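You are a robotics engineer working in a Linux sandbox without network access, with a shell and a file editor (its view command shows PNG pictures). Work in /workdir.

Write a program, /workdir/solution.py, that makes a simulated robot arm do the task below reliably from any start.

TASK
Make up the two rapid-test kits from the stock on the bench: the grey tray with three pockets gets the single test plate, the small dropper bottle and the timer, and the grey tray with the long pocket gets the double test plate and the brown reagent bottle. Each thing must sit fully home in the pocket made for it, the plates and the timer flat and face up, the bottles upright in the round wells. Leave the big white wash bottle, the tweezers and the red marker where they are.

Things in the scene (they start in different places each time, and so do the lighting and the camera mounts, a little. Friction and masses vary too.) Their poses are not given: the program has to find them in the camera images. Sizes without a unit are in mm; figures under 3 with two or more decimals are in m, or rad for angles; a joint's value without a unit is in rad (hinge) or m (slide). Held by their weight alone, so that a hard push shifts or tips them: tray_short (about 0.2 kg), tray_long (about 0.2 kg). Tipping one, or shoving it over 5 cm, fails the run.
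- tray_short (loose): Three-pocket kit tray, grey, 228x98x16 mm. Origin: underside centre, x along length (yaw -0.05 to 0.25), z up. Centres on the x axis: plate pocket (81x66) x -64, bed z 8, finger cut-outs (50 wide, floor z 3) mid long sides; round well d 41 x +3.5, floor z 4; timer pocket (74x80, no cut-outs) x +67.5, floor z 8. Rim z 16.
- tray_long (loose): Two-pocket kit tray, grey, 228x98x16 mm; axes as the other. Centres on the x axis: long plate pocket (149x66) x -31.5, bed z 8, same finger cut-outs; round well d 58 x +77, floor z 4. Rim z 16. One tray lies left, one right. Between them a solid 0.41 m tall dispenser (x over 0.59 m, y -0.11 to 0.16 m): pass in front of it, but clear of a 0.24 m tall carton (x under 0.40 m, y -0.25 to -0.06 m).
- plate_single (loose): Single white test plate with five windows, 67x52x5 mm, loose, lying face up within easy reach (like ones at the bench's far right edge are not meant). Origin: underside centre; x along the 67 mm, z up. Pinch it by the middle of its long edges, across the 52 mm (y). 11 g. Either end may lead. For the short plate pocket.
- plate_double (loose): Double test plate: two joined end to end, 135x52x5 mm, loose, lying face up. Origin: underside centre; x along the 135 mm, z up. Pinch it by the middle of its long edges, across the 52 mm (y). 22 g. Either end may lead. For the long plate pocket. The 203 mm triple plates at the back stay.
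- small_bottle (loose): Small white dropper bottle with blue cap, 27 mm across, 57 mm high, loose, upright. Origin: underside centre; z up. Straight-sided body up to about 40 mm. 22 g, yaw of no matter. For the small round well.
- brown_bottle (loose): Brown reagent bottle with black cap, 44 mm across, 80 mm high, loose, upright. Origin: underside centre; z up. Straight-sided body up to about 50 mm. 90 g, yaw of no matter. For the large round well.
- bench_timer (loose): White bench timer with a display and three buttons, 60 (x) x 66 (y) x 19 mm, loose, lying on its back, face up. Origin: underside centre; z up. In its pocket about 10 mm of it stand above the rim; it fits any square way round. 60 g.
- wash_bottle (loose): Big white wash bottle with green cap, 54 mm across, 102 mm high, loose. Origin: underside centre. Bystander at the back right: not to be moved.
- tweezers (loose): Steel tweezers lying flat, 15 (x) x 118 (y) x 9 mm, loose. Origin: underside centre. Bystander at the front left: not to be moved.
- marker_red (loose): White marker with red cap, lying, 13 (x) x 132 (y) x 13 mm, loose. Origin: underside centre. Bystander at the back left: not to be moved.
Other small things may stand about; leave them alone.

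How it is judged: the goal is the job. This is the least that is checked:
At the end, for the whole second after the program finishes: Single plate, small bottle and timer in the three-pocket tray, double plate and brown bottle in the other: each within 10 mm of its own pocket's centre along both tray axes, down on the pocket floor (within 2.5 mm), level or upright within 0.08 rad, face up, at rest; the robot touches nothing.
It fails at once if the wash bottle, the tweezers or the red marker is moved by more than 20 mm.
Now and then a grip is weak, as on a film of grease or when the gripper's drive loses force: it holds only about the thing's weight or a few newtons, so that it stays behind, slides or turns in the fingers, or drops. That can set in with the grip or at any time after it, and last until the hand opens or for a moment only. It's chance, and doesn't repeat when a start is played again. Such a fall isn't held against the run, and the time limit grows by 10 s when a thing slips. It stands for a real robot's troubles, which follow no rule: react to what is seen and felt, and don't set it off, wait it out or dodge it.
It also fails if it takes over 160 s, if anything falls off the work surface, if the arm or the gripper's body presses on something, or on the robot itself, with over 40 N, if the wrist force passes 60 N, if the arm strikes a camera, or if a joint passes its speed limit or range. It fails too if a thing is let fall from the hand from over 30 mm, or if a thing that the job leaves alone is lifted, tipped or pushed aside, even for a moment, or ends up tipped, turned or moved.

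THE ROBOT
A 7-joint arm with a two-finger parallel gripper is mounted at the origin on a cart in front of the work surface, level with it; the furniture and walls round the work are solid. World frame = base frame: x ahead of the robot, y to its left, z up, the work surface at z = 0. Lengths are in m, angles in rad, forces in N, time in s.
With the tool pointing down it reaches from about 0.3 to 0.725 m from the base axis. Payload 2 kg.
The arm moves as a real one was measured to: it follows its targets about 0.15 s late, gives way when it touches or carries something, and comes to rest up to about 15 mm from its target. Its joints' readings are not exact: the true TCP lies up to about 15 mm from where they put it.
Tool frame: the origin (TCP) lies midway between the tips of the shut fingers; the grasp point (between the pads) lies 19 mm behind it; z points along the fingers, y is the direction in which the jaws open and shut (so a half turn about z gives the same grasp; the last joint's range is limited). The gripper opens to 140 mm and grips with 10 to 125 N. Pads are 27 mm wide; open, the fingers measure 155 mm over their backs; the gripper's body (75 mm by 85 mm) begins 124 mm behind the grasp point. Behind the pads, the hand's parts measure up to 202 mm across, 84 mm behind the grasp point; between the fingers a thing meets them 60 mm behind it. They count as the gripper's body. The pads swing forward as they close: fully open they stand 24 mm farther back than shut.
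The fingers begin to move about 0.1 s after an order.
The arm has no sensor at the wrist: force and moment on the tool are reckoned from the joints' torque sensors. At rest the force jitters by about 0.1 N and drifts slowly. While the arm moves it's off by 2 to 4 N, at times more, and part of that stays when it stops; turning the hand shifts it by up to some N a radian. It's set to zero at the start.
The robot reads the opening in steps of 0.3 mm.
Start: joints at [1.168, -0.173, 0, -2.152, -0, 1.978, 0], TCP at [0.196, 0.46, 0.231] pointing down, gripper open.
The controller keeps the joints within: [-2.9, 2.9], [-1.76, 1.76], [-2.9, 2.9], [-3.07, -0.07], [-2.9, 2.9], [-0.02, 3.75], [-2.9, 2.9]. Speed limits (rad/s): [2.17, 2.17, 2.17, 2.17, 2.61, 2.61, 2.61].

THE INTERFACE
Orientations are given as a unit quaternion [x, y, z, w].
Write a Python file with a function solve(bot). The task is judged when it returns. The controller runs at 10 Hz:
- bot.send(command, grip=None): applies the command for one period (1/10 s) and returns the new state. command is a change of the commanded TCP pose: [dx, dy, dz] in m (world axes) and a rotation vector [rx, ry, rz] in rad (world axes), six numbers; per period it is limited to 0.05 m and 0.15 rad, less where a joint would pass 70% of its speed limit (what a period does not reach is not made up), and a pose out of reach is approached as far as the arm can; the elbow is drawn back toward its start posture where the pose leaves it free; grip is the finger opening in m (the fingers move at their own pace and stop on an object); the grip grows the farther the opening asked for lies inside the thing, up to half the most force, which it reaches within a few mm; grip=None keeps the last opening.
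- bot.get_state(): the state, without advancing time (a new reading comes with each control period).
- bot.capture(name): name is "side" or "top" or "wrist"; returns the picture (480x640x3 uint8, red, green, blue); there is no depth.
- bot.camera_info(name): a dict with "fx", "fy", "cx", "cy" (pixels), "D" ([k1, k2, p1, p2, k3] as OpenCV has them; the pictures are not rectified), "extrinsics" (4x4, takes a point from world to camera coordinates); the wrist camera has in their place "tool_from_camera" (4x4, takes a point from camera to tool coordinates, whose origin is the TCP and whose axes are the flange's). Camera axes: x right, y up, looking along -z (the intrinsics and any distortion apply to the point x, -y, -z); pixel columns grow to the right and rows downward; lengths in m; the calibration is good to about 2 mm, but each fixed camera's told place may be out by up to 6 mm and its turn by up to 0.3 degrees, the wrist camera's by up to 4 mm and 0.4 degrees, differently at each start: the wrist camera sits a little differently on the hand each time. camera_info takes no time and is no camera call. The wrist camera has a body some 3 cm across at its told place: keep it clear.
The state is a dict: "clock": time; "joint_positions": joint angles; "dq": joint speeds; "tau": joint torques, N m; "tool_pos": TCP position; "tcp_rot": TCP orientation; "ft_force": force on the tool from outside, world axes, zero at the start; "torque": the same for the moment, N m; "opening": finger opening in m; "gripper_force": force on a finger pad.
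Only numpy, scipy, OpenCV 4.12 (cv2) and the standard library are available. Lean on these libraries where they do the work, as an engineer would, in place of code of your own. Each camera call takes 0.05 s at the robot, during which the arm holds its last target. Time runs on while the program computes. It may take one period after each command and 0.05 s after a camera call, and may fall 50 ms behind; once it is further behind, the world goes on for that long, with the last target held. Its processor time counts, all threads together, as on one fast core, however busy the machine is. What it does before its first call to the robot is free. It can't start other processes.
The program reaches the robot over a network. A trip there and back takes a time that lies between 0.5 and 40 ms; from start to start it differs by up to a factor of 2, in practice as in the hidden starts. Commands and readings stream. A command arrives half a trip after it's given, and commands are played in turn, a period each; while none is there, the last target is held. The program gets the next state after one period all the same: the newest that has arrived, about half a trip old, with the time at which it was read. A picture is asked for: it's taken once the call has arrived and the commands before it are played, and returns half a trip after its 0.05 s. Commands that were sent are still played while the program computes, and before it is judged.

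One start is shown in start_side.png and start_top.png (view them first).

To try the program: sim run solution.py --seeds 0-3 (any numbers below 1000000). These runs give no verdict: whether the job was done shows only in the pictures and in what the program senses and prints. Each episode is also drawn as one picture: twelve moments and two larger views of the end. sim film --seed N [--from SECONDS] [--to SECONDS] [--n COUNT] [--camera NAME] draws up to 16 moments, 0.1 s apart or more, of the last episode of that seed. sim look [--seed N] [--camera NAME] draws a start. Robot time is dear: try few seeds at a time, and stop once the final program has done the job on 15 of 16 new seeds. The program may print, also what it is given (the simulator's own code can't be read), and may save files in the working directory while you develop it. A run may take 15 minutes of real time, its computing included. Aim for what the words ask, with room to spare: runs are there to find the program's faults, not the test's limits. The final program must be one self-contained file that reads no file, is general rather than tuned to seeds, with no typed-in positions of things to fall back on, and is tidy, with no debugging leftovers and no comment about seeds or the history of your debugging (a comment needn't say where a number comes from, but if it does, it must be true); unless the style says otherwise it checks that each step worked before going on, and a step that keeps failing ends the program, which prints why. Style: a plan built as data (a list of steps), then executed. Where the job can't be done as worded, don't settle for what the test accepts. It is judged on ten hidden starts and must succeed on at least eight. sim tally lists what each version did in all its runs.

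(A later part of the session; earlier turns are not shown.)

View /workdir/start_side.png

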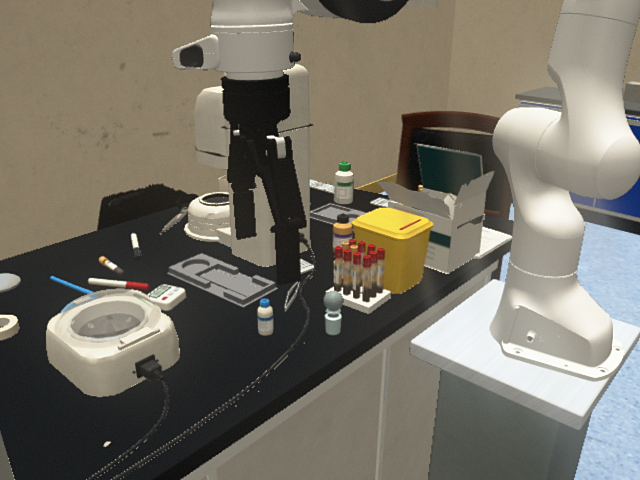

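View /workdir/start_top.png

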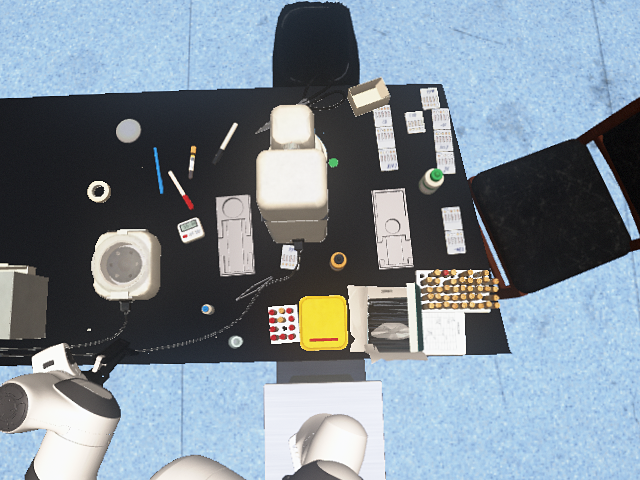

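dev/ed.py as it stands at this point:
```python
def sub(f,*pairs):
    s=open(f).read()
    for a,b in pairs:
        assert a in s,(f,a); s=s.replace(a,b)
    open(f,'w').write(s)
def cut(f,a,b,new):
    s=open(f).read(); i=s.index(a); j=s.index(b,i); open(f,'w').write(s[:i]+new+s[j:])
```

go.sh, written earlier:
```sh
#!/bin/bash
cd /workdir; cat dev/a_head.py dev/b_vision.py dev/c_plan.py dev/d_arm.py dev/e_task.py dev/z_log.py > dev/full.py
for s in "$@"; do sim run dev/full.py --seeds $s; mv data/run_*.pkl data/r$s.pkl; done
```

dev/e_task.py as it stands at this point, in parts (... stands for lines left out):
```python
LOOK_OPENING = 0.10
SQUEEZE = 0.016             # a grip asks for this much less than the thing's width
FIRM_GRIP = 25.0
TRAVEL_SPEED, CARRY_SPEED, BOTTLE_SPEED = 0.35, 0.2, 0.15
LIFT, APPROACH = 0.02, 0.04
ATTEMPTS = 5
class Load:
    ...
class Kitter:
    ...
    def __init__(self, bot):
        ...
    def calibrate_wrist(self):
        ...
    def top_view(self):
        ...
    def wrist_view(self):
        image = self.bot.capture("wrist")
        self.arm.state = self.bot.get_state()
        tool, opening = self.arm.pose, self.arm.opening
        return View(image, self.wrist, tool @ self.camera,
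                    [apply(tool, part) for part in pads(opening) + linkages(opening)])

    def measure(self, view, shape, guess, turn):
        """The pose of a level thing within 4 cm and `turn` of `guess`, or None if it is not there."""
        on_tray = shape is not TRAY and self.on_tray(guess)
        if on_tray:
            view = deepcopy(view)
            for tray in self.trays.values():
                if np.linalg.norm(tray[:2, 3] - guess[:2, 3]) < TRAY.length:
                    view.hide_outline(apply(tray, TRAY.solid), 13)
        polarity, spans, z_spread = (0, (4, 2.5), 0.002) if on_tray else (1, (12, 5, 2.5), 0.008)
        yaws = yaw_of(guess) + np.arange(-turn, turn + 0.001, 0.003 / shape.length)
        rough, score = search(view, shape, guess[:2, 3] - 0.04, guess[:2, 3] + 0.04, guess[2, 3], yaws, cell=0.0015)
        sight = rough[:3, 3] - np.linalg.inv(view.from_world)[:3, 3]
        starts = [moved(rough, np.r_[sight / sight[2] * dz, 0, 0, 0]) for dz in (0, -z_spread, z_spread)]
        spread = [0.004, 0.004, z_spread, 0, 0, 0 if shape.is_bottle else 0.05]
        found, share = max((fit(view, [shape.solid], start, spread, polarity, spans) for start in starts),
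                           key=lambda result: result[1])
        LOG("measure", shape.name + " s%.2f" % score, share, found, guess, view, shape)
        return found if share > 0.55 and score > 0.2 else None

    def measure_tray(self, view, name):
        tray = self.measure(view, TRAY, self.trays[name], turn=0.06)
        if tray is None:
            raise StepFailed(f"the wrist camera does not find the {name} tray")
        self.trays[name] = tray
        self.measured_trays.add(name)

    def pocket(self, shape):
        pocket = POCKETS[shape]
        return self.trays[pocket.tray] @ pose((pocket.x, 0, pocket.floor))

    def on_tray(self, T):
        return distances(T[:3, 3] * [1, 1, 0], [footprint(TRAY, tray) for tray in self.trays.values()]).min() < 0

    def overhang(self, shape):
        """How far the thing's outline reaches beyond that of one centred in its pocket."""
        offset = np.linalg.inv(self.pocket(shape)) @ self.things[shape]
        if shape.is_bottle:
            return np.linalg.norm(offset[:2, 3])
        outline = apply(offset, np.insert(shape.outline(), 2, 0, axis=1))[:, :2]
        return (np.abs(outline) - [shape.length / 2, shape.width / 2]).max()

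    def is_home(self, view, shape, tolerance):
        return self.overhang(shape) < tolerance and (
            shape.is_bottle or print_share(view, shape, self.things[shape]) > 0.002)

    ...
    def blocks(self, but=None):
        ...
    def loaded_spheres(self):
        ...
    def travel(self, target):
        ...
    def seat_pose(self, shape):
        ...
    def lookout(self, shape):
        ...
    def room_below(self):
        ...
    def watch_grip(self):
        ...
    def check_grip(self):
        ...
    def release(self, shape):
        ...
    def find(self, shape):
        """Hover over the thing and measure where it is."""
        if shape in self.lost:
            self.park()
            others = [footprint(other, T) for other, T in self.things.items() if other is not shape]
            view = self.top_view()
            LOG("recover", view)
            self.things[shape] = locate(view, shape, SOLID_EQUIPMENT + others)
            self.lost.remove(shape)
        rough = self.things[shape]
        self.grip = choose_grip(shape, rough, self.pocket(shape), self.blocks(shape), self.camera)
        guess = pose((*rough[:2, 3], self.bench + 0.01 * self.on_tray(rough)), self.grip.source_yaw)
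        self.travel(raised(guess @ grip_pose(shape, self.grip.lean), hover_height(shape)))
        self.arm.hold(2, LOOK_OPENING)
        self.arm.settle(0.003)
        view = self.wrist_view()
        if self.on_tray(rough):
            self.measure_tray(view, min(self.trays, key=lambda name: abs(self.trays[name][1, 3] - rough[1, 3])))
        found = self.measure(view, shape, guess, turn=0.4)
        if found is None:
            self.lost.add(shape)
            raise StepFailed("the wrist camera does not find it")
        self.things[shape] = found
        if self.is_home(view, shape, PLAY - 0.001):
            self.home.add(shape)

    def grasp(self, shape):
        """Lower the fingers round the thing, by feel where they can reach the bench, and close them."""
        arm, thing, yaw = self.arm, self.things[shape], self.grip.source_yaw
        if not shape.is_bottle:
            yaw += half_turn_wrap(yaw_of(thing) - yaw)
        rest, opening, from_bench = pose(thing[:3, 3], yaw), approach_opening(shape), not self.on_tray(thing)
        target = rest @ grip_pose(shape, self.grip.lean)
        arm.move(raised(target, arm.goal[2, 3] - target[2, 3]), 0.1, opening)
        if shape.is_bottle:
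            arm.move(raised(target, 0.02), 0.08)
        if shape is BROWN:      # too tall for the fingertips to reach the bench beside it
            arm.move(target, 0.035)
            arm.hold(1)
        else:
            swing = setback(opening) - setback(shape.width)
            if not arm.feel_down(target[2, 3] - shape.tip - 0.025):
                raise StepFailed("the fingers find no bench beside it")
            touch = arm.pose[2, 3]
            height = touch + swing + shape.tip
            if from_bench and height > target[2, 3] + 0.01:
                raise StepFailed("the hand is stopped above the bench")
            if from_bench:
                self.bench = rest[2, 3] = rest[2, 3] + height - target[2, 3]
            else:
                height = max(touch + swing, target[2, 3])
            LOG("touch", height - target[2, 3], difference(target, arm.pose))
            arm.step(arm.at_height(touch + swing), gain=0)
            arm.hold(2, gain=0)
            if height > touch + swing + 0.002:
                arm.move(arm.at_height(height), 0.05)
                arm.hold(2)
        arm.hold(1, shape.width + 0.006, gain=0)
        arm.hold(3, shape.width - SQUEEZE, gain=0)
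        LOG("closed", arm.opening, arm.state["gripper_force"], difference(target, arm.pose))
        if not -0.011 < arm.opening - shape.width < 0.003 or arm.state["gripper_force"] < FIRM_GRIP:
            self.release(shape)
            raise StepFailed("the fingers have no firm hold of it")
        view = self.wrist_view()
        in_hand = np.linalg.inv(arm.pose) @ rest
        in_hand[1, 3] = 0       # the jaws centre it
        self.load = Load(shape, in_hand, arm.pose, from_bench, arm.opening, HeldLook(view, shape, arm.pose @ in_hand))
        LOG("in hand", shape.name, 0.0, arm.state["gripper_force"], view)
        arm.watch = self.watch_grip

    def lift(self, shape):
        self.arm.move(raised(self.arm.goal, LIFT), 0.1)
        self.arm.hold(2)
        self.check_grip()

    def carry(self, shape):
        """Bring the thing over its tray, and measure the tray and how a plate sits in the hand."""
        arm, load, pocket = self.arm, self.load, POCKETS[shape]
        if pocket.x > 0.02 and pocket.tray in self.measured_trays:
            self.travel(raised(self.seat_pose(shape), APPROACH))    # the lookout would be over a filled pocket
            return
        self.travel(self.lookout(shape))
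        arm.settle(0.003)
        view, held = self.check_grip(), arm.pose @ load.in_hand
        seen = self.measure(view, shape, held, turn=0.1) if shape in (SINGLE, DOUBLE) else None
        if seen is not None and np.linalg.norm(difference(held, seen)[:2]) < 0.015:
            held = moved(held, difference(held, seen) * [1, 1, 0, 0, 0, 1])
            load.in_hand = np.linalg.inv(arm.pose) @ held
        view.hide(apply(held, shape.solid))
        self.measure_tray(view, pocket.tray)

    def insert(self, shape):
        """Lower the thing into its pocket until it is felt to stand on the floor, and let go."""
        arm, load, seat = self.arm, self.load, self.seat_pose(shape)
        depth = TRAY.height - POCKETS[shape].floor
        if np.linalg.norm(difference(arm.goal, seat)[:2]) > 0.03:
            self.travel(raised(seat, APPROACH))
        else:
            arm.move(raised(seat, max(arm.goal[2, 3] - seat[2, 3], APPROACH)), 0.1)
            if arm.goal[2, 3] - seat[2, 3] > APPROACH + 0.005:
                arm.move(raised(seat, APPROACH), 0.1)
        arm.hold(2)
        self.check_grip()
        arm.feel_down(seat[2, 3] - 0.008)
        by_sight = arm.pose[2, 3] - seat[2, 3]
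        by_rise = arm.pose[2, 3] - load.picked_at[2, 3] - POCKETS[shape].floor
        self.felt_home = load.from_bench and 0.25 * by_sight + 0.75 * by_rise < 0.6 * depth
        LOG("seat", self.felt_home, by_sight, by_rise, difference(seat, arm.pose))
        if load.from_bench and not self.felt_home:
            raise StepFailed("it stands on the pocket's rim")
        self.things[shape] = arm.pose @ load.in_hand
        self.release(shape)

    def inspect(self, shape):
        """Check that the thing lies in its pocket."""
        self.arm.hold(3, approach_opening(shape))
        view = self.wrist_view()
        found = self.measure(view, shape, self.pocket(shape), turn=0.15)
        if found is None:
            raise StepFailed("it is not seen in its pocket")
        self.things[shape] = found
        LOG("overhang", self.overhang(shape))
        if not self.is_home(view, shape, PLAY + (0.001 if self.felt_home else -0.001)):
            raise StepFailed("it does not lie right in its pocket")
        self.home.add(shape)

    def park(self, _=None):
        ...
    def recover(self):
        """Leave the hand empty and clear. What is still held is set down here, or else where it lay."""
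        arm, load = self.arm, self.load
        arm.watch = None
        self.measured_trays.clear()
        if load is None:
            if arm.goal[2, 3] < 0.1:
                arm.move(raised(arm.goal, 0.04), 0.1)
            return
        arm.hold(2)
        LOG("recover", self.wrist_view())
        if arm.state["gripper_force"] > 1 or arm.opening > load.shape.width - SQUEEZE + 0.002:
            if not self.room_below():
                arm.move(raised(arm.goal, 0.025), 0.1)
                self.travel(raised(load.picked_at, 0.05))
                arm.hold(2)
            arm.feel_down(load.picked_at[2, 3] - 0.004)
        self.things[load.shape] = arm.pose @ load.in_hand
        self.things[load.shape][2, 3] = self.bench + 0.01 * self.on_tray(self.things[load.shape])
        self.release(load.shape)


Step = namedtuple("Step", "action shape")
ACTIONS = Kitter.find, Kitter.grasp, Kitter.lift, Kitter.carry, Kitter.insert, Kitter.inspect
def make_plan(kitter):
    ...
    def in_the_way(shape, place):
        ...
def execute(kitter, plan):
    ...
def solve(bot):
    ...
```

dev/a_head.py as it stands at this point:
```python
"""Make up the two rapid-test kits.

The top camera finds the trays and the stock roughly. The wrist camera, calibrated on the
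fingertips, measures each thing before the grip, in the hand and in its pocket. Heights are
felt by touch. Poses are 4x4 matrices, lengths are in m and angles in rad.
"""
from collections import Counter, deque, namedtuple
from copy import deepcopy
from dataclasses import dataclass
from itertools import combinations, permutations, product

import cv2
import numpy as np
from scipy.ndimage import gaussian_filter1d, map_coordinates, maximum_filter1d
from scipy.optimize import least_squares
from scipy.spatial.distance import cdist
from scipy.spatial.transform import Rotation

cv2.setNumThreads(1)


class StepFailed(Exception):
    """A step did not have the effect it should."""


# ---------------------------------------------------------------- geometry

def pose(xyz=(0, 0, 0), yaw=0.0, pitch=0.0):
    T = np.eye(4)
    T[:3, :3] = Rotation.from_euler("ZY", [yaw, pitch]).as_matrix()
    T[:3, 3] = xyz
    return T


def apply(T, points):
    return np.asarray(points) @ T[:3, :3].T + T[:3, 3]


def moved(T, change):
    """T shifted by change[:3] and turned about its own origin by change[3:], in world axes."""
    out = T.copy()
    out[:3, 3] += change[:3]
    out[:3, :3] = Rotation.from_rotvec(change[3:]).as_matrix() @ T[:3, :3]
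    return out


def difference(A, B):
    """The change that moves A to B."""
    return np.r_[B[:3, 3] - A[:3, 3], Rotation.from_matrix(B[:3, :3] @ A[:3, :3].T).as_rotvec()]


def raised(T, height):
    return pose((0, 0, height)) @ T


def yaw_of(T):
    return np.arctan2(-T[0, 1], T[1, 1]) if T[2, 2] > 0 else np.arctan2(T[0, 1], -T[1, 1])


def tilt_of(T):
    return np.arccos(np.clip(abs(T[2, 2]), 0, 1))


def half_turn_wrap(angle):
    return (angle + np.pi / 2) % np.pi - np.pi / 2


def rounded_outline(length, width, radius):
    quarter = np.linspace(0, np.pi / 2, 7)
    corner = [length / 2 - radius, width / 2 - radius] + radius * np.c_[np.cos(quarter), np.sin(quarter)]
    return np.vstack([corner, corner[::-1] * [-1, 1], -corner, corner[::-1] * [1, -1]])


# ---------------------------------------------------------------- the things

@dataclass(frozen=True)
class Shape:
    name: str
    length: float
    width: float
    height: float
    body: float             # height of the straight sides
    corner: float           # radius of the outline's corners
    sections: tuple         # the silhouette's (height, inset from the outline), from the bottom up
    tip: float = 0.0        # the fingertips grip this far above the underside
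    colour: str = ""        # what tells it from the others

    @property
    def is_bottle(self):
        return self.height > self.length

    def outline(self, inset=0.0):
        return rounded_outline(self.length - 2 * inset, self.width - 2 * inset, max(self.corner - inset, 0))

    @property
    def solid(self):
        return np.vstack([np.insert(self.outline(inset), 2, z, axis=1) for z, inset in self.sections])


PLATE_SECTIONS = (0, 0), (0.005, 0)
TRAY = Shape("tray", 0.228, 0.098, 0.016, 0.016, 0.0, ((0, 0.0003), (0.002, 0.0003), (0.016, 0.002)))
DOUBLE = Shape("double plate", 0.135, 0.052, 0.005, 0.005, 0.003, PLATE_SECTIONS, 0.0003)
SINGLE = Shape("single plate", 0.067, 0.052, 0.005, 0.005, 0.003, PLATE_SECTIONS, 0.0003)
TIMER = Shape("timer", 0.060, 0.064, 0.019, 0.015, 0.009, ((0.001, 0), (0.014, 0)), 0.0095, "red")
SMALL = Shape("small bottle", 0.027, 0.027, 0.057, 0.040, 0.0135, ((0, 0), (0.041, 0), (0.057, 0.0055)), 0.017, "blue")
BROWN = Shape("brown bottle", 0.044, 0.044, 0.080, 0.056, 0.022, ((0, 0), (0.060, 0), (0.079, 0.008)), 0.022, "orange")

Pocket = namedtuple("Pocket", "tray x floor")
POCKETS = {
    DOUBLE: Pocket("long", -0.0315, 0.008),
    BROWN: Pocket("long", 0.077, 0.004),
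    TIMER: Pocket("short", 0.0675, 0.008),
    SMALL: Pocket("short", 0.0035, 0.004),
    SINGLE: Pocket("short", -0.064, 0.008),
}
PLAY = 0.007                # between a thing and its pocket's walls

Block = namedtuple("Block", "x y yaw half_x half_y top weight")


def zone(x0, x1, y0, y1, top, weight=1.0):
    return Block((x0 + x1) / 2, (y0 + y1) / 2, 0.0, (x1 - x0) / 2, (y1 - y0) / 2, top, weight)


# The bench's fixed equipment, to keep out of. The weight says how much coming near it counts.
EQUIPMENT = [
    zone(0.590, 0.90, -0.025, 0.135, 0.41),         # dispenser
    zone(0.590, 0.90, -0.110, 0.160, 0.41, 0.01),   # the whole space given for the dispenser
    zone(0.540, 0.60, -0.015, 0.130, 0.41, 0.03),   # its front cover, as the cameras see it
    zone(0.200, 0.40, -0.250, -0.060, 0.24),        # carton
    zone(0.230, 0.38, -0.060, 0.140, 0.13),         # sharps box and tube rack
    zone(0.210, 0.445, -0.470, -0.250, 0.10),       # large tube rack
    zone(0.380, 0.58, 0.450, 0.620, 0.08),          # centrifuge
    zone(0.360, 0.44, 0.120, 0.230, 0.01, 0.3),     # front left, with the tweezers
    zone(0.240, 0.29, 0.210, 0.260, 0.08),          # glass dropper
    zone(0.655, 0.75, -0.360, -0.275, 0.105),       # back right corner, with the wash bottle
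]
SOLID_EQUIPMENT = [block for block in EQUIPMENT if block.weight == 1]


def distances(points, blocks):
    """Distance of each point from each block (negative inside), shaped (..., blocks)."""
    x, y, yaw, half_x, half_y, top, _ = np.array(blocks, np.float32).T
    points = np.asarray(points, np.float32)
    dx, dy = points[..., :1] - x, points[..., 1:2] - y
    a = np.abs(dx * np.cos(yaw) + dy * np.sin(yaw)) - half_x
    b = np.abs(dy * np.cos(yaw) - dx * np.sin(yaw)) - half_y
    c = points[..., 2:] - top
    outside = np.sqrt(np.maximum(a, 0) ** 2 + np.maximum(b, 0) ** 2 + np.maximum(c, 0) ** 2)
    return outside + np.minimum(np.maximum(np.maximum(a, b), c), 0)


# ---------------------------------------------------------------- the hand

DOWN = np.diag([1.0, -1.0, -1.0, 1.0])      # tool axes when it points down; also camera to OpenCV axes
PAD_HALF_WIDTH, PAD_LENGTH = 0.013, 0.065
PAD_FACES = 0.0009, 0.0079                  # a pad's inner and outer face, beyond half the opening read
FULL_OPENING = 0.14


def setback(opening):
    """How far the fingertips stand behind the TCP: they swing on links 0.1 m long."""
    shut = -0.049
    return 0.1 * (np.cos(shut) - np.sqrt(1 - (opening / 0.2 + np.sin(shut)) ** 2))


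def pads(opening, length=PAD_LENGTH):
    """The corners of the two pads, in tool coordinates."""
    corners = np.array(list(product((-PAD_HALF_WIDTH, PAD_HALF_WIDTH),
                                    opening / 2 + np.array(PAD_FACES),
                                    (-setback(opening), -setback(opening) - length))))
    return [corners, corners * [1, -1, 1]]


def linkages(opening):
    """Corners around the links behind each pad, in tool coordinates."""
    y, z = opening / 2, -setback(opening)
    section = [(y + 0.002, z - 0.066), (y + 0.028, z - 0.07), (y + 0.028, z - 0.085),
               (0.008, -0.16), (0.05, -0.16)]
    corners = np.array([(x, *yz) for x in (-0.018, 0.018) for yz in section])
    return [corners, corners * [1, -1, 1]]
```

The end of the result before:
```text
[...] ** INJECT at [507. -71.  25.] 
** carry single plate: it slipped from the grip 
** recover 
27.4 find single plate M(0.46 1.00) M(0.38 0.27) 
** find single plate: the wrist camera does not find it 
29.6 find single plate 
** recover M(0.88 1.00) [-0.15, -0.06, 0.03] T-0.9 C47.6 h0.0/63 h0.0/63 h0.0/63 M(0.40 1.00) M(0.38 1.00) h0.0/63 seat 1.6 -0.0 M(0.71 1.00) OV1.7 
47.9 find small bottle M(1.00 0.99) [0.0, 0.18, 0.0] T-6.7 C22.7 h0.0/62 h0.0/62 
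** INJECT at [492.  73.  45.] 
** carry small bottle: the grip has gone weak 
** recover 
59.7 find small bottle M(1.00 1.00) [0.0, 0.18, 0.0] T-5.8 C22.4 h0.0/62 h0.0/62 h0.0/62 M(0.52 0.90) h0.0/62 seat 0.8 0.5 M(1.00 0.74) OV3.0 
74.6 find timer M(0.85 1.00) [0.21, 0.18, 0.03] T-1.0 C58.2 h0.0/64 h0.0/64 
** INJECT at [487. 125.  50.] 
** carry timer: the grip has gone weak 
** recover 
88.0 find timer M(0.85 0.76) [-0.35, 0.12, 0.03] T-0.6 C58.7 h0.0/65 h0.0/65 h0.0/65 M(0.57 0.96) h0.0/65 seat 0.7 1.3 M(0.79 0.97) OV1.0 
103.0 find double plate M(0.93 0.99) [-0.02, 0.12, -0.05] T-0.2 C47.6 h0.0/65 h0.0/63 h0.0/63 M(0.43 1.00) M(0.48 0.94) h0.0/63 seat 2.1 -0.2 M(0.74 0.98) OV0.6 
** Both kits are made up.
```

```bash
cd /workdir; grep -h -A1 -B1 -E "measure (single|double)" data/o12.txt data/o13.txt | grep -E "measure (single|double)"; python3 dev/show.py 12 recover,measure 30 52
```

View /workdir/pics/m.png

```text
        measure single plate s0.90 q1.00 [502.8 -68.7   6.6] d [ 10.3 -11.2   6.6   0.    0.    8.2]
        measure single plate s0.46 q0.73 [ 484.3 -236.2   52.2] d [-10.5 -29.    4.6   0.8  -1.6  -6.7]
        measure single plate s0.65 q1.00 [ 509.9 -224.    12.5] d [  7.   -3.1  -3.2   0.    0.  -75.3]
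        measure single plate s0.46 q0.99 [ 503.7 -219.1   54.3] d [ 2.5  0.   1.1 -9.2 -6.5  5.6]
        measure single plate s0.77 q1.00 [ 507.2 -225.2   11.4] d [ 0.4 -1.  -2.   0.   0.   3.9]
        measure double plate s0.88 q0.99 [ 580.  -385.6    8.2] d [  5.5 -16.1   0.4   0.    0.  -17.4]
        measure double plate s0.83 q0.99 [495.1 -66.2   8.7] d [  7.2 -27.7   0.5   0.    0.   48.3]
        measure double plate s0.51 q0.93 [538.3 241.3  50. ] d [ 0.5  0.1 -2.2  5.   0.9 10.4]
        measure double plate s0.78 q0.99 [536.1 241.4  14.5] d [-0.5 -0.8  1.4  0.   0.  -0.1]
        measure single plate s0.89 q1.00 [505.8 -61.6   7.3] d [  1.3 -10.1   7.3   0.    0.   -0.7]
        measure single plate s0.38 q0.27 [ 505.7 -116.    11. ] d [  9.8  39.8  -4.8   0.    0.  -86.8]
        measure single plate s0.88 q1.00 [509.6 -98.7   7.1] d [  1.1  -9.2   1.3   0.    0.  -19. ]
        measure single plate s0.40 q1.00 [ 502.2 -203.5   49.1] d [ 5.7  0.3 -2.4  1.1 -0.8  9.9]
        measure single plate s0.71 q1.00 [ 494.  -206.6   10.4] d [ -1.4  -1.3  -2.1   0.    0.  -10. ]
        measure double plate s0.93 q0.99 [ 555.6 -376.1    8.2] d [ -2.9 -12.6   2.4   0.    0.   19.8]
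        measure double plate s0.43 q1.00 [556.9 239.4  51.6] d [ 1.9 -0.2 -1.5  7.1 -3.2  1.7]
        measure double plate s0.74 q0.98 [554.3 241.8  14. ] d [-0.6  0.1  0.3  0.   0.  -0.8]
```

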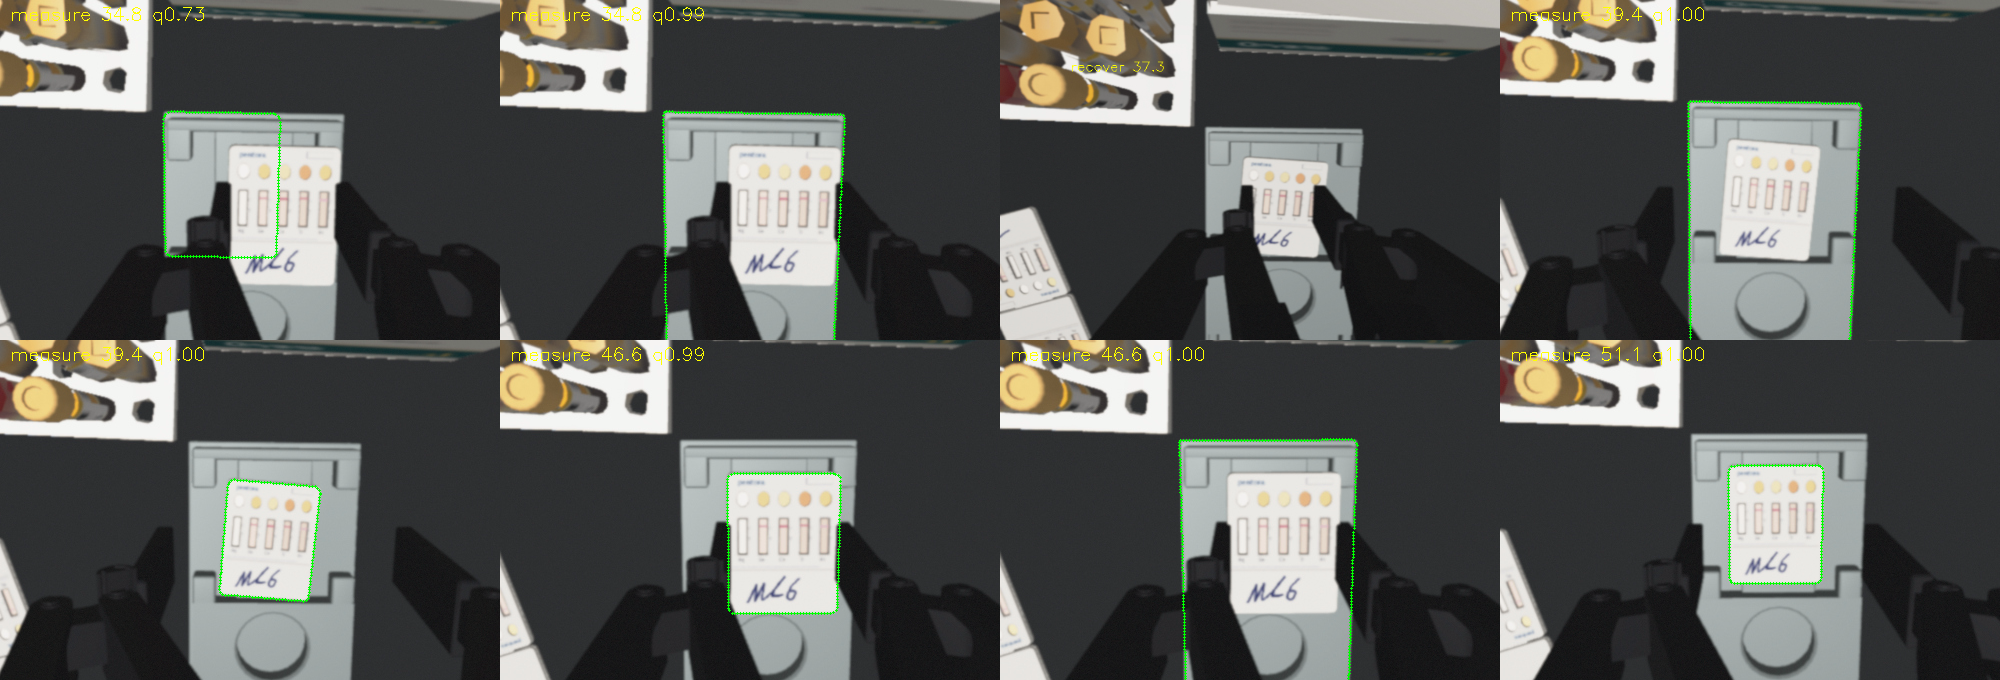

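```bash
cd /workdir; python3 - <<'E'
import sys; sys.path.insert(0,'dev')
from ed import *
f='dev/e_task.py'
cut(f,"        view, held = self.check_grip()","    def insert(",'''        view, held = self.check_grip(), arm.pose @ load.in_hand
        past_load = deepcopy(view)
        past_load.hide(apply(held, shape.solid))
        self.measure_tray(past_load, pocket.tray)
        seen = self.measure(view, shape, held, radius=0.01, turn=0.1) if shape in (SINGLE, DOUBLE) else None
        if seen is not None:
            load.in_hand = np.linalg.inv(arm.pose) @ moved(held, difference(held, seen) * [1, 1, 0, 0, 0, 1])

''')
sub(f,("shape, guess, turn):","shape, guess, radius, turn):"),("within 4 cm and `turn`","within `radius` and `turn`"),
 ("        rough, score = search(view, shape, guess[:2, 3] - 0.04, guess[:2, 3] + 0.04, guess[2, 3], yaws, cell=0.0015)","        centre, base = guess[:2, 3], guess[2, 3]\n        rough, score = search(view, shape, centre - radius, centre + radius, base, yaws, cell=0.0015)"),
 ("self.trays[name], turn=0.06","self.trays[name], radius=0.04, turn=0.06"),("shape, guess, turn=0.4","shape, guess, radius=0.045, turn=0.4"),("self.pocket(shape), turn=0.15","self.pocket(shape), radius=0.02, turn=0.15"),
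 ("        arm.hold(2)\n        LOG(\"recover\", self.wrist_view())","        where = arm.pose @ load.in_hand\n        arm.hold(2)\n        LOG(\"recover\", self.wrist_view())"),
 ("""        self.things[load.shape] = arm.pose @ load.in_hand
        self.things[load.shape][2, 3] = self.bench + 0.01 * self.on_tray(self.things[load.shape])
""","""            where = arm.pose @ load.in_hand
        self.things[load.shape] = pose((*where[:2, 3], self.ground(where)), yaw_of(where))
"""),
 ("self.bench + 0.01 * self.on_tray(rough)","self.ground(rough)"),
 ("    def overhang(",'''    def ground(self, T):
        """Roughly the height at which a thing at this place rests."""
        return self.bench + 0.01 * self.on_tray(T)

    def overhang('''),
 ("shape, self.things[shape]) > 0.002)","shape, self.things[shape]) > 0.01)"),
 ("""        self.home.add(shape)

    def park""","""        self.home.add(shape)
        print(f"{shape.name}: in its pocket, {1000 * self.overhang(shape):.0f} mm off centre")

    def park"""))
cut('dev/a_head.py',"def tilt_of","def half_turn_wrap","")
sub('dev/a_head.py',("FULL_OPENING = 0.14\n",""),("    return np.arctan2(-T[0, 1], T[1, 1]) if T[2, 2] > 0 else np.arctan2(T[0, 1], -T[1, 1])","    return np.arctan2(T[1, 0], T[0, 0])"))
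E
cat > dev/build.sh <<'E'
cd /workdir; cat dev/a_head.py dev/b_vision.py dev/c_plan.py dev/d_arm.py dev/e_task.py | grep -v '^ *LOG(' > solution.py
E
sh dev/build.sh; dev/go.sh; cat solution.py | sed -n '1,185p'; awk 'length>120' solution.py; wc -l solution.py
```

```bash
cd /workdir; sleep 2; sed -n '/--- the arm/,$p' solution.py
```

```text
"""Make up the two rapid-test kits.

The top camera finds the trays and the stock roughly. The wrist camera, calibrated on the
fingertips, measures each thing before the grip, in the hand and in its pocket. Heights are
felt by touch. Poses are 4x4 matrices, lengths are in m and angles in rad.
"""
from collections import Counter, deque, namedtuple
from copy import deepcopy
from dataclasses import dataclass
from itertools import combinations, permutations, product

import cv2
import numpy as np
from scipy.ndimage import gaussian_filter1d, map_coordinates, maximum_filter1d
from scipy.optimize import least_squares
from scipy.spatial.distance import cdist
from scipy.spatial.transform import Rotation

cv2.setNumThreads(1)


class StepFailed(Exception):
    """A step did not have the effect it should."""


# ---------------------------------------------------------------- geometry

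def pose(xyz=(0, 0, 0), yaw=0.0, pitch=0.0):
    T = np.eye(4)
    T[:3, :3] = Rotation.from_euler("ZY", [yaw, pitch]).as_matrix()
    T[:3, 3] = xyz
    return T


def apply(T, points):
    return np.asarray(points) @ T[:3, :3].T + T[:3, 3]


def moved(T, change):
    """T shifted by change[:3] and turned about its own origin by change[3:], in world axes."""
    out = T.copy()
    out[:3, 3] += change[:3]
    out[:3, :3] = Rotation.from_rotvec(change[3:]).as_matrix() @ T[:3, :3]
    return out


def difference(A, B):
    """The change that moves A to B."""
    return np.r_[B[:3, 3] - A[:3, 3], Rotation.from_matrix(B[:3, :3] @ A[:3, :3].T).as_rotvec()]


def raised(T, height):
    return pose((0, 0, height)) @ T


def yaw_of(T):
    return np.arctan2(T[1, 0], T[0, 0])


def half_turn_wrap(angle):
    return (angle + np.pi / 2) % np.pi - np.pi / 2


def rounded_outline(length, width, radius):
    quarter = np.linspace(0, np.pi / 2, 7)
    corner = [length / 2 - radius, width / 2 - radius] + radius * np.c_[np.cos(quarter), np.sin(quarter)]
    return np.vstack([corner, corner[::-1] * [-1, 1], -corner, corner[::-1] * [1, -1]])


# ---------------------------------------------------------------- the things

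@dataclass(frozen=True)
class Shape:
    name: str
    length: float
    width: float
    height: float
    body: float             # height of the straight sides
    corner: float           # radius of the outline's corners
    sections: tuple         # the silhouette's (height, inset from the outline), from the bottom up
    tip: float = 0.0        # the fingertips grip this far above the underside
    colour: str = ""        # what tells it from the others

    @property
    def is_bottle(self):
        return self.height > self.length

    def outline(self, inset=0.0):
        return rounded_outline(self.length - 2 * inset, self.width - 2 * inset, max(self.corner - inset, 0))

    @property
    def solid(self):
        return np.vstack([np.insert(self.outline(inset), 2, z, axis=1) for z, inset in self.sections])


PLATE_SECTIONS = (0, 0), (0.005, 0)
TRAY = Shape("tray", 0.228, 0.098, 0.016, 0.016, 0.0, ((0, 0.0003), (0.002, 0.0003), (0.016, 0.002)))
DOUBLE = Shape("double plate", 0.135, 0.052, 0.005, 0.005, 0.003, PLATE_SECTIONS, 0.0003)
SINGLE = Shape("single plate", 0.067, 0.052, 0.005, 0.005, 0.003, PLATE_SECTIONS, 0.0003)
TIMER = Shape("timer", 0.060, 0.064, 0.019, 0.015, 0.009, ((0.001, 0), (0.014, 0)), 0.0095, "red")
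SMALL = Shape("small bottle", 0.027, 0.027, 0.057, 0.040, 0.0135, ((0, 0), (0.041, 0), (0.057, 0.0055)), 0.017, "blue")
BROWN = Shape("brown bottle", 0.044, 0.044, 0.080, 0.056, 0.022, ((0, 0), (0.060, 0), (0.079, 0.008)), 0.022, "orange")

Pocket = namedtuple("Pocket", "tray x floor")
POCKETS = {
    DOUBLE: Pocket("long", -0.0315, 0.008),
    BROWN: Pocket("long", 0.077, 0.004),
    TIMER: Pocket("short", 0.0675, 0.008),
    SMALL: Pocket("short", 0.0035, 0.004),
    SINGLE: Pocket("short", -0.064, 0.008),
}
PLAY = 0.007                # between a thing and its pocket's walls

Block = namedtuple("Block", "x y yaw half_x half_y top weight")


def zone(x0, x1, y0, y1, top, weight=1.0):
    return Block((x0 + x1) / 2, (y0 + y1) / 2, 0.0, (x1 - x0) / 2, (y1 - y0) / 2, top, weight)


# The bench's fixed equipment, to keep out of. The weight says how much coming near it counts.
EQUIPMENT = [
    zone(0.590, 0.90, -0.025, 0.135, 0.41),         # dispenser
    zone(0.590, 0.90, -0.110, 0.160, 0.41, 0.01),   # the whole space given for the dispenser
    zone(0.540, 0.60, -0.015, 0.130, 0.41, 0.03),   # its front cover, as the cameras see it
    zone(0.200, 0.40, -0.250, -0.060, 0.24),        # carton
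    zone(0.230, 0.38, -0.060, 0.140, 0.13),         # sharps box and tube rack
    zone(0.210, 0.445, -0.470, -0.250, 0.10),       # large tube rack
    zone(0.380, 0.58, 0.450, 0.620, 0.08),          # centrifuge
    zone(0.360, 0.44, 0.120, 0.230, 0.01, 0.3),     # front left, with the tweezers
    zone(0.240, 0.29, 0.210, 0.260, 0.08),          # glass dropper
    zone(0.655, 0.75, -0.360, -0.275, 0.105),       # back right corner, with the wash bottle
]
SOLID_EQUIPMENT = [block for block in EQUIPMENT if block.weight == 1]


def distances(points, blocks):
    """Distance of each point from each block (negative inside), shaped (..., blocks)."""
    x, y, yaw, half_x, half_y, top, _ = np.array(blocks, np.float32).T
    points = np.asarray(points, np.float32)
    dx, dy = points[..., :1] - x, points[..., 1:2] - y
    a = np.abs(dx * np.cos(yaw) + dy * np.sin(yaw)) - half_x
    b = np.abs(dy * np.cos(yaw) - dx * np.sin(yaw)) - half_y
    c = points[..., 2:] - top
    outside = np.sqrt(np.maximum(a, 0) ** 2 + np.maximum(b, 0) ** 2 + np.maximum(c, 0) ** 2)
    return outside + np.minimum(np.maximum(np.maximum(a, b), c), 0)


# ---------------------------------------------------------------- the hand

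DOWN = np.diag([1.0, -1.0, -1.0, 1.0])      # tool axes when it points down; also camera to OpenCV axes
PAD_HALF_WIDTH, PAD_LENGTH = 0.013, 0.065
PAD_FACES = 0.0009, 0.0079                  # a pad's inner and outer face, beyond half the opening read


def setback(opening):
    """How far the fingertips stand behind the TCP: they swing on links 0.1 m long."""
    shut = -0.049
    return 0.1 * (np.cos(shut) - np.sqrt(1 - (opening / 0.2 + np.sin(shut)) ** 2))


def pads(opening, length=PAD_LENGTH):
    """The corners of the two pads, in tool coordinates."""
    corners = np.array(list(product((-PAD_HALF_WIDTH, PAD_HALF_WIDTH),
                                    opening / 2 + np.array(PAD_FACES),
                                    (-setback(opening), -setback(opening) - length))))
    return [corners, corners * [1, -1, 1]]


def linkages(opening):
    """Corners around the links behind each pad, in tool coordinates."""
    y, z = opening / 2, -setback(opening)
    section = [(y + 0.002, z - 0.066), (y + 0.028, z - 0.07), (y + 0.028, z - 0.085),
               (0.008, -0.16), (0.05, -0.16)]
    corners = np.array([(x, *yz) for x in (-0.018, 0.018) for yz in section])
    return [corners, corners * [1, -1, 1]]


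# ---------------------------------------------------------------- vision

class View:
    """A picture, with the camera's pose and the solids that stand in the way."""

    def __init__(self, image, info, camera, in_the_way=()):
        self.image = image
1011 solution.py
```

```text
# ---------------------------------------------------------------- the arm

PERIOD = 0.1
GAIN = 0.22                                 # share of the tracking error made up each period
BUMP_FORCE = 22.0


class Arm:
    """Smooth moves that make up for the arm's lag and friction, and stop at a bump."""

    def __init__(self, bot):
        self.bot = bot
        self.state = bot.get_state()
        self.goals = deque([self.pose] * 3, maxlen=3)
        self.error = np.zeros(6)
        self.watch = None                   # called after each period; may raise StepFailed

    @property
    def pose(self):
        T = pose(self.state["tool_pos"])
        T[:3, :3] = Rotation.from_quat(self.state["tcp_rot"]).as_matrix()
        return T

    @property
    def goal(self):
        return self.goals[-1]

    @property
    def opening(self):
        return self.state["opening"]

    def step(self, goal, grip=None, gain=GAIN):
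        limit = np.repeat([0.008, 0.04], 3)
        error = np.clip(difference(self.pose, self.goals[0]), -limit, limit)    # it follows two periods late
        self.state = self.bot.send(difference(self.goal, goal) + gain * (error + 1.7 * (error - self.error)), grip)
        self.error = error
        self.goals.append(goal)
        if self.watch:
            self.watch()

    def hold(self, periods, grip=None, gain=GAIN):
        for _ in range(periods):
            self.step(self.goal, grip, gain)

    def follow(self, changes, speed, grip=None, gain=GAIN):
        """Pass through the changes to the present goal, starting and stopping gently."""
        start, limit = self.goal, max(BUMP_FORCE, np.linalg.norm(self.state["ft_force"]) + 8)
        steps = np.diff(changes, axis=0)
        times = np.r_[0, np.cumsum(np.hypot(np.linalg.norm(steps[:, :3], axis=1) / speed,
                                            np.linalg.norm(steps[:, 3:], axis=1) / 0.8))]
        count = int(times[-1] / PERIOD) + 2
        ramp = 2 if count < 9 else 3
        clock = np.pad(np.linspace(0, times[-1], count), ramp, mode="edge")
        path = np.column_stack([np.interp(clock, times, column) for column in np.transpose(changes)])
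        for change in gaussian_filter1d(path, ramp / 2, axis=0, mode="nearest", radius=ramp)[1:]:
            self.step(moved(start, change), grip, gain)
            if np.linalg.norm(self.state["ft_force"]) > limit:
                self.back_off()
                raise StepFailed("the hand bumped into something")

    def move(self, target, speed=0.2, grip=None, gain=GAIN):
        self.follow([np.zeros(6), difference(self.goal, target)], speed, grip, gain)

    def back_off(self):
        force = self.state["ft_force"]
        self.step(moved(self.pose, np.r_[0.01 * force / np.linalg.norm(force), 0, 0, 0]), gain=0)
        self.hold(3, gain=0)

    def settle(self, tolerance=0.001):
        """Wait, for a while at most, until the tool rests near its goal."""
        for _ in range(15):
            before = self.pose
            self.hold(1)
            error = difference(self.pose, self.goal) * [1, 1, 1, 0.1, 0.1, 0.1]
            if np.abs(error).max() < tolerance and np.abs(difference(before, self.pose)[:3]).max() < 0.0008:
                return

    def feel_down(self, floor, speed=0.028):
        """Sink in a straight line until something pushes back, or to `floor`. Returns whether it did."""
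        forces = [self.state["ft_force"][2]]
        while self.pose[2, 3] > floor:
            before = self.pose[2, 3]
            self.step(raised(self.goal, -speed * PERIOD))
            push = self.state["ft_force"][2] - np.median(forces[-8:])
            stalled = len(forces) > 3 and before - self.pose[2, 3] < 0.4 * speed * PERIOD
            if push > 12 or (stalled and push > 4) or self.pose[2, 3] - self.goal[2, 3] > 0.02:
                return True
            forces.append(self.state["ft_force"][2])
        return False

    def at_height(self, height):
        """The present goal, at another height."""
        return raised(self.goal, height - self.goal[2, 3])


# ---------------------------------------------------------------- the job

LOOK_OPENING = 0.10
SQUEEZE = 0.016             # a grip asks for this much less than the thing's width
FIRM_GRIP = 25.0
TRAVEL_SPEED, CARRY_SPEED, BOTTLE_SPEED = 0.35, 0.2, 0.15
LIFT, APPROACH = 0.02, 0.04
ATTEMPTS = 5


@dataclass
class Load:
    """A thing in the hand."""
    shape: Shape
    in_hand: np.ndarray     # its pose in tool coordinates
    picked_at: np.ndarray   # the tool's pose when it was gripped
    from_bench: bool        # rather than from a tray, where its height is less sure
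    opening: float
    look: HeldLook


class Kitter:
    """What is known of the bench, and the actions that the plan is made of."""

    def __init__(self, bot):
        self.bot = bot
        self.arm = Arm(bot)
        self.parking = self.arm.pose
        self.wrist = bot.camera_info("wrist")
        self.camera = self.calibrate_wrist()
        self.trays, self.things = survey(self.top_view())
        self.bench = 0.0        # the bench's height, as last felt
        self.grip = None
        self.load = None
        self.felt_home = False  # whether the last thing set down was felt to reach its pocket's floor
        self.measured_trays = set()     # those that the wrist camera has seen
        self.lost = set()       # things to look for with the top camera
        self.home = set()

    # -- seeing

    def calibrate_wrist(self):
        """The wrist camera's pose on the tool, corrected so that the fingertips appear where they are."""
        told = np.asarray(self.wrist["tool_from_camera"])
        view = View(self.bot.capture("wrist"), self.wrist, told)
        shift, share = fit(view, pads(self.arm.opening, 0.03), np.eye(4), [0.004, 0.004, 0.004, 0, 0, 0.01],
                           polarity=-1, spans=(14, 7, 3, 2))
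        return np.linalg.inv(shift) @ told if share > 0.45 else told

    def top_view(self):
        info = self.bot.camera_info("top")
        return View(self.bot.capture("top"), info, np.linalg.inv(info["extrinsics"]))

    def wrist_view(self):
        image = self.bot.capture("wrist")
        self.arm.state = self.bot.get_state()
        tool, opening = self.arm.pose, self.arm.opening
        return View(image, self.wrist, tool @ self.camera,
                    [apply(tool, part) for part in pads(opening) + linkages(opening)])

    def measure(self, view, shape, guess, radius, turn):
        """The pose of a level thing within `radius` and `turn` of `guess`, or None if it is not there."""
        on_tray = shape is not TRAY and self.on_tray(guess)
        if on_tray:
            view = deepcopy(view)
            for tray in self.trays.values():
                if np.linalg.norm(tray[:2, 3] - guess[:2, 3]) < TRAY.length:
                    view.hide_outline(apply(tray, TRAY.solid), 13)
        polarity, spans, z_spread = (0, (4, 2.5), 0.002) if on_tray else (1, (12, 5, 2.5), 0.008)
        yaws = yaw_of(guess) + np.arange(-turn, turn + 0.001, 0.003 / shape.length)
        centre, base = guess[:2, 3], guess[2, 3]
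        rough, score = search(view, shape, centre - radius, centre + radius, base, yaws, cell=0.0015)
        sight = rough[:3, 3] - np.linalg.inv(view.from_world)[:3, 3]
        starts = [moved(rough, np.r_[sight / sight[2] * dz, 0, 0, 0]) for dz in (0, -z_spread, z_spread)]
        spread = [0.004, 0.004, z_spread, 0, 0, 0 if shape.is_bottle else 0.05]
        found, share = max((fit(view, [shape.solid], start, spread, polarity, spans) for start in starts),
                           key=lambda result: result[1])
        return found if share > 0.55 and score > 0.2 else None

    def measure_tray(self, view, name):
        tray = self.measure(view, TRAY, self.trays[name], radius=0.04, turn=0.06)
        if tray is None:
            raise StepFailed(f"the wrist camera does not find the {name} tray")
        self.trays[name] = tray
        self.measured_trays.add(name)

    def pocket(self, shape):
        pocket = POCKETS[shape]
        return self.trays[pocket.tray] @ pose((pocket.x, 0, pocket.floor))

    def on_tray(self, T):
        return distances(T[:3, 3] * [1, 1, 0], [footprint(TRAY, tray) for tray in self.trays.values()]).min() < 0

    def ground(self, T):
        """Roughly the height at which a thing at this place rests."""
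        return self.bench + 0.01 * self.on_tray(T)

    def overhang(self, shape):
        """How far the thing's outline reaches beyond that of one centred in its pocket."""
        offset = np.linalg.inv(self.pocket(shape)) @ self.things[shape]
        if shape.is_bottle:
            return np.linalg.norm(offset[:2, 3])
        outline = apply(offset, np.insert(shape.outline(), 2, 0, axis=1))[:, :2]
        return (np.abs(outline) - [shape.length / 2, shape.width / 2]).max()

    def is_home(self, view, shape, tolerance):
        return self.overhang(shape) < tolerance and (
            shape.is_bottle or print_share(view, shape, self.things[shape]) > 0.01)

    # -- moving

    def blocks(self, but=None):
        return (EQUIPMENT + [footprint(TRAY, tray) for tray in self.trays.values()]
                + [footprint(shape, T) for shape, T in self.things.items() if shape is not but])

    def loaded_spheres(self):
        shape = self.load.shape
        return np.vstack([hand_spheres(shape.width, self.camera), load_spheres(shape, self.load.in_hand)])

    def travel(self, target):
        """Go to `target` by a clear way: with the hand open, or lower and slower with a load."""
        if self.load:
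            way = route(self.arm.goal, target, self.loaded_spheres(), self.blocks(self.load.shape), height_cost=2)
            self.arm.follow(way, BOTTLE_SPEED if self.load.shape.is_bottle else CARRY_SPEED)
        else:
            way = route(self.arm.goal, target, hand_spheres(LOOK_OPENING, self.camera), self.blocks(), height_cost=0)
            self.arm.follow(way, TRAVEL_SPEED)

    def seat_pose(self, shape):
        """The tool pose that sets the held thing into its pocket."""
        pocket, yaw = self.pocket(shape), self.grip.pocket_yaw
        if not shape.is_bottle:
            yaw += half_turn_wrap(yaw_of(pocket) - yaw)
        return pose(pocket[:3, 3], yaw) @ np.linalg.inv(self.load.in_hand)

    def lookout(self, shape):
        """A tool pose over the tray from which the wrist camera sees its near end and both sides."""
        back = max(POCKETS[shape].x + 0.005, 0) * self.pocket(shape)[:3, 0]
        low = pose(-back) @ raised(self.seat_pose(shape), APPROACH)
        heights = np.arange(0, 0.1, 0.01)
        cost = crowding([raised(low, height) for height in heights], self.loaded_spheres(), self.blocks(shape))
        return raised(low, heights[np.argmin(cost + 6 * heights)])

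    # -- holding

    def room_below(self):
        """Whether the load can be set down on bare bench below the hand, and be gripped again there."""
        arm, load = self.arm, self.load
        if np.linalg.norm(difference(arm.goal, load.picked_at)[:2]) < 0.01:
            return True
        spheres = np.vstack([hand_spheres(approach_opening(load.shape), self.camera), self.loaded_spheres()])
        return crowding([arm.at_height(load.picked_at[2, 3])], spheres, self.blocks(load.shape))[0] < 0.4

    def watch_grip(self):
        if self.arm.opening < self.load.opening - 0.003:
            raise StepFailed("it slipped from the grip")
        if self.arm.state["gripper_force"] < FIRM_GRIP and self.room_below():
            raise StepFailed("the grip has gone weak")

    def check_grip(self):
        """Fail if the load has moved in the fingers. Returns the wrist view."""
        view = self.wrist_view()
        shift = self.load.look.shift(view)
        if shift > 4.5:
            raise StepFailed("it has moved in the fingers")
        return view

    def release(self, shape):
        """Let go where the hand is, and rise clear of the thing."""
        arm = self.arm
        arm.watch, self.load = None, None
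        arm.step(arm.at_height(arm.pose[2, 3] - 0.002), gain=0)
        arm.hold(1, shape.width + 0.004, gain=0)
        arm.hold(3, shape.width + 0.016, gain=0)
        arm.move(raised(arm.goal, hover_height(shape)), 0.15)

    # -- the actions

    def find(self, shape):
        """Hover over the thing and measure where it is."""
        if shape in self.lost:
            self.park()
            others = [footprint(other, T) for other, T in self.things.items() if other is not shape]
            view = self.top_view()
            self.things[shape] = locate(view, shape, SOLID_EQUIPMENT + others)
            self.lost.remove(shape)
        rough = self.things[shape]
        self.grip = choose_grip(shape, rough, self.pocket(shape), self.blocks(shape), self.camera)
        guess = pose((*rough[:2, 3], self.ground(rough)), self.grip.source_yaw)
        self.travel(raised(guess @ grip_pose(shape, self.grip.lean), hover_height(shape)))
        self.arm.hold(2, LOOK_OPENING)
        self.arm.settle(0.003)
        view = self.wrist_view()
        if self.on_tray(rough):
            self.measure_tray(view, min(self.trays, key=lambda name: abs(self.trays[name][1, 3] - rough[1, 3])))
        found = self.measure(view, shape, guess, radius=0.045, turn=0.4)
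        if found is None:
            self.lost.add(shape)
            raise StepFailed("the wrist camera does not find it")
        self.things[shape] = found
        if self.is_home(view, shape, PLAY - 0.001):
            self.home.add(shape)

    def grasp(self, shape):
        """Lower the fingers round the thing, by feel where they can reach the bench, and close them."""
        arm, thing, yaw = self.arm, self.things[shape], self.grip.source_yaw
        if not shape.is_bottle:
            yaw += half_turn_wrap(yaw_of(thing) - yaw)
        rest, opening, from_bench = pose(thing[:3, 3], yaw), approach_opening(shape), not self.on_tray(thing)
        target = rest @ grip_pose(shape, self.grip.lean)
        arm.move(raised(target, arm.goal[2, 3] - target[2, 3]), 0.1, opening)
        if shape.is_bottle:
            arm.move(raised(target, 0.02), 0.08)
        if shape is BROWN:      # too tall for the fingertips to reach the bench beside it
            arm.move(target, 0.035)
            arm.hold(1)
        else:
            swing = setback(opening) - setback(shape.width)
            if not arm.feel_down(target[2, 3] - shape.tip - 0.025):
                raise StepFailed("the fingers find no bench beside it")
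            touch = arm.pose[2, 3]
            height = touch + swing + shape.tip
            if from_bench and height > target[2, 3] + 0.01:
                raise StepFailed("the hand is stopped above the bench")
            if from_bench:
                self.bench = rest[2, 3] = rest[2, 3] + height - target[2, 3]
            else:
                height = max(touch + swing, target[2, 3])
            arm.step(arm.at_height(touch + swing), gain=0)
            arm.hold(2, gain=0)
            if height > touch + swing + 0.002:
                arm.move(arm.at_height(height), 0.05)
                arm.hold(2)
        arm.hold(1, shape.width + 0.006, gain=0)
        arm.hold(3, shape.width - SQUEEZE, gain=0)
        if not -0.011 < arm.opening - shape.width < 0.003 or arm.state["gripper_force"] < FIRM_GRIP:
            self.release(shape)
            raise StepFailed("the fingers have no firm hold of it")
        view = self.wrist_view()
        in_hand = np.linalg.inv(arm.pose) @ rest
        in_hand[1, 3] = 0       # the jaws centre it
        self.load = Load(shape, in_hand, arm.pose, from_bench, arm.opening, HeldLook(view, shape, arm.pose @ in_hand))
        arm.watch = self.watch_grip

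    def lift(self, shape):
        self.arm.move(raised(self.arm.goal, LIFT), 0.1)
        self.arm.hold(2)
        self.check_grip()

    def carry(self, shape):
        """Bring the thing over its tray, and measure the tray and how a plate sits in the hand."""
        arm, load, pocket = self.arm, self.load, POCKETS[shape]
        if pocket.x > 0.02 and pocket.tray in self.measured_trays:
            self.travel(raised(self.seat_pose(shape), APPROACH))    # the lookout would be over a filled pocket
            return
        self.travel(self.lookout(shape))
        arm.settle(0.003)
        view, held = self.check_grip(), arm.pose @ load.in_hand
        past_load = deepcopy(view)
        past_load.hide(apply(held, shape.solid))
        self.measure_tray(past_load, pocket.tray)
        seen = self.measure(view, shape, held, radius=0.01, turn=0.1) if shape in (SINGLE, DOUBLE) else None
        if seen is not None:
            load.in_hand = np.linalg.inv(arm.pose) @ moved(held, difference(held, seen) * [1, 1, 0, 0, 0, 1])

    def insert(self, shape):
        """Lower the thing into its pocket until it is felt to stand on the floor, and let go."""
        arm, load, seat = self.arm, self.load, self.seat_pose(shape)
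        depth = TRAY.height - POCKETS[shape].floor
        if np.linalg.norm(difference(arm.goal, seat)[:2]) > 0.03:
            self.travel(raised(seat, APPROACH))
        else:
            arm.move(raised(seat, max(arm.goal[2, 3] - seat[2, 3], APPROACH)), 0.1)
            if arm.goal[2, 3] - seat[2, 3] > APPROACH + 0.005:
                arm.move(raised(seat, APPROACH), 0.1)
        arm.hold(2)
        self.check_grip()
        arm.feel_down(seat[2, 3] - 0.008)
        by_sight = arm.pose[2, 3] - seat[2, 3]
        by_rise = arm.pose[2, 3] - load.picked_at[2, 3] - POCKETS[shape].floor
        self.felt_home = load.from_bench and 0.25 * by_sight + 0.75 * by_rise < 0.6 * depth
        if load.from_bench and not self.felt_home:
            raise StepFailed("it stands on the pocket's rim")
        self.things[shape] = arm.pose @ load.in_hand
        self.release(shape)

    def inspect(self, shape):
        """Check that the thing lies in its pocket."""
        self.arm.hold(3, approach_opening(shape))
        view = self.wrist_view()
        found = self.measure(view, shape, self.pocket(shape), radius=0.02, turn=0.15)
        if found is None:
            raise StepFailed("it is not seen in its pocket")
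        self.things[shape] = found
        if not self.is_home(view, shape, PLAY + (0.001 if self.felt_home else -0.001)):
            raise StepFailed("it does not lie right in its pocket")
        self.home.add(shape)
        print(f"{shape.name}: in its pocket, {1000 * self.overhang(shape):.0f} mm off centre")

    def park(self, _=None):
        """Go back to the start pose, out of the top camera's way."""
        self.travel(self.parking)
        self.arm.hold(2, LOOK_OPENING)

    def recover(self):
        """Leave the hand empty and clear. What is still held is set down here, or else where it lay."""
        arm, load = self.arm, self.load
        arm.watch = None
        self.measured_trays.clear()
        if load is None:
            if arm.goal[2, 3] < 0.1:
                arm.move(raised(arm.goal, 0.04), 0.1)
            return
        where = arm.pose @ load.in_hand
        arm.hold(2)
        if arm.state["gripper_force"] > 1 or arm.opening > load.shape.width - SQUEEZE + 0.002:
            if not self.room_below():
                arm.move(raised(arm.goal, 0.025), 0.1)
                self.travel(raised(load.picked_at, 0.05))
                arm.hold(2)
            arm.feel_down(load.picked_at[2, 3] - 0.004)
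            where = arm.pose @ load.in_hand
        self.things[load.shape] = pose((*where[:2, 3], self.ground(where)), yaw_of(where))
        self.release(load.shape)


Step = namedtuple("Step", "action shape")
ACTIONS = Kitter.find, Kitter.grasp, Kitter.lift, Kitter.carry, Kitter.insert, Kitter.inspect


def make_plan(kitter):
    """The steps, in the order that has the least carried over other things, above all over loose stock."""
    def in_the_way(shape, place):
        right, left = sorted((kitter.things[shape][1, 3], kitter.pocket(shape)[1, 3]))
        return right - 0.03 < place[1, 3] < left + 0.03 and place[0, 3] < 0.6

    costs = {(first, later): (in_the_way(first, kitter.things[later]) * (1 + 10 * later.height)
                              + in_the_way(later, kitter.pocket(first)) * first.height)
             for first, later in permutations(POCKETS, 2)}
    order = min(permutations(POCKETS), key=lambda order: sum(costs[pair] for pair in combinations(order, 2)))
    return [Step(action, shape) for shape in order for action in ACTIONS] + [Step(Kitter.park, None)]


def execute(kitter, plan):
    """Run the steps in turn. After a failure the thing's steps begin again, a few times at most."""
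    failures, index = Counter(), 0
    while index < len(plan):
        action, shape = plan[index]
        index += 1
        if shape in kitter.home:
            continue
        try:
            action(kitter, shape)
        except StepFailed as failure:
            report = f"{action.__name__} {shape.name if shape else 'the arm'}: {failure}"
            print(report)
            kitter.recover()
            failures[shape] += 1
            if failures[shape] == ATTEMPTS:
                raise StepFailed(f"{ATTEMPTS} attempts failed, the last at {report}") from None
            index = [step.shape for step in plan].index(shape)


def solve(bot):
    try:
        kitter = Kitter(bot)
        execute(kitter, make_plan(kitter))
        print("Both kits are made up.")
    except StepFailed as failure:
        print(f"Stopped: {failure}")
```

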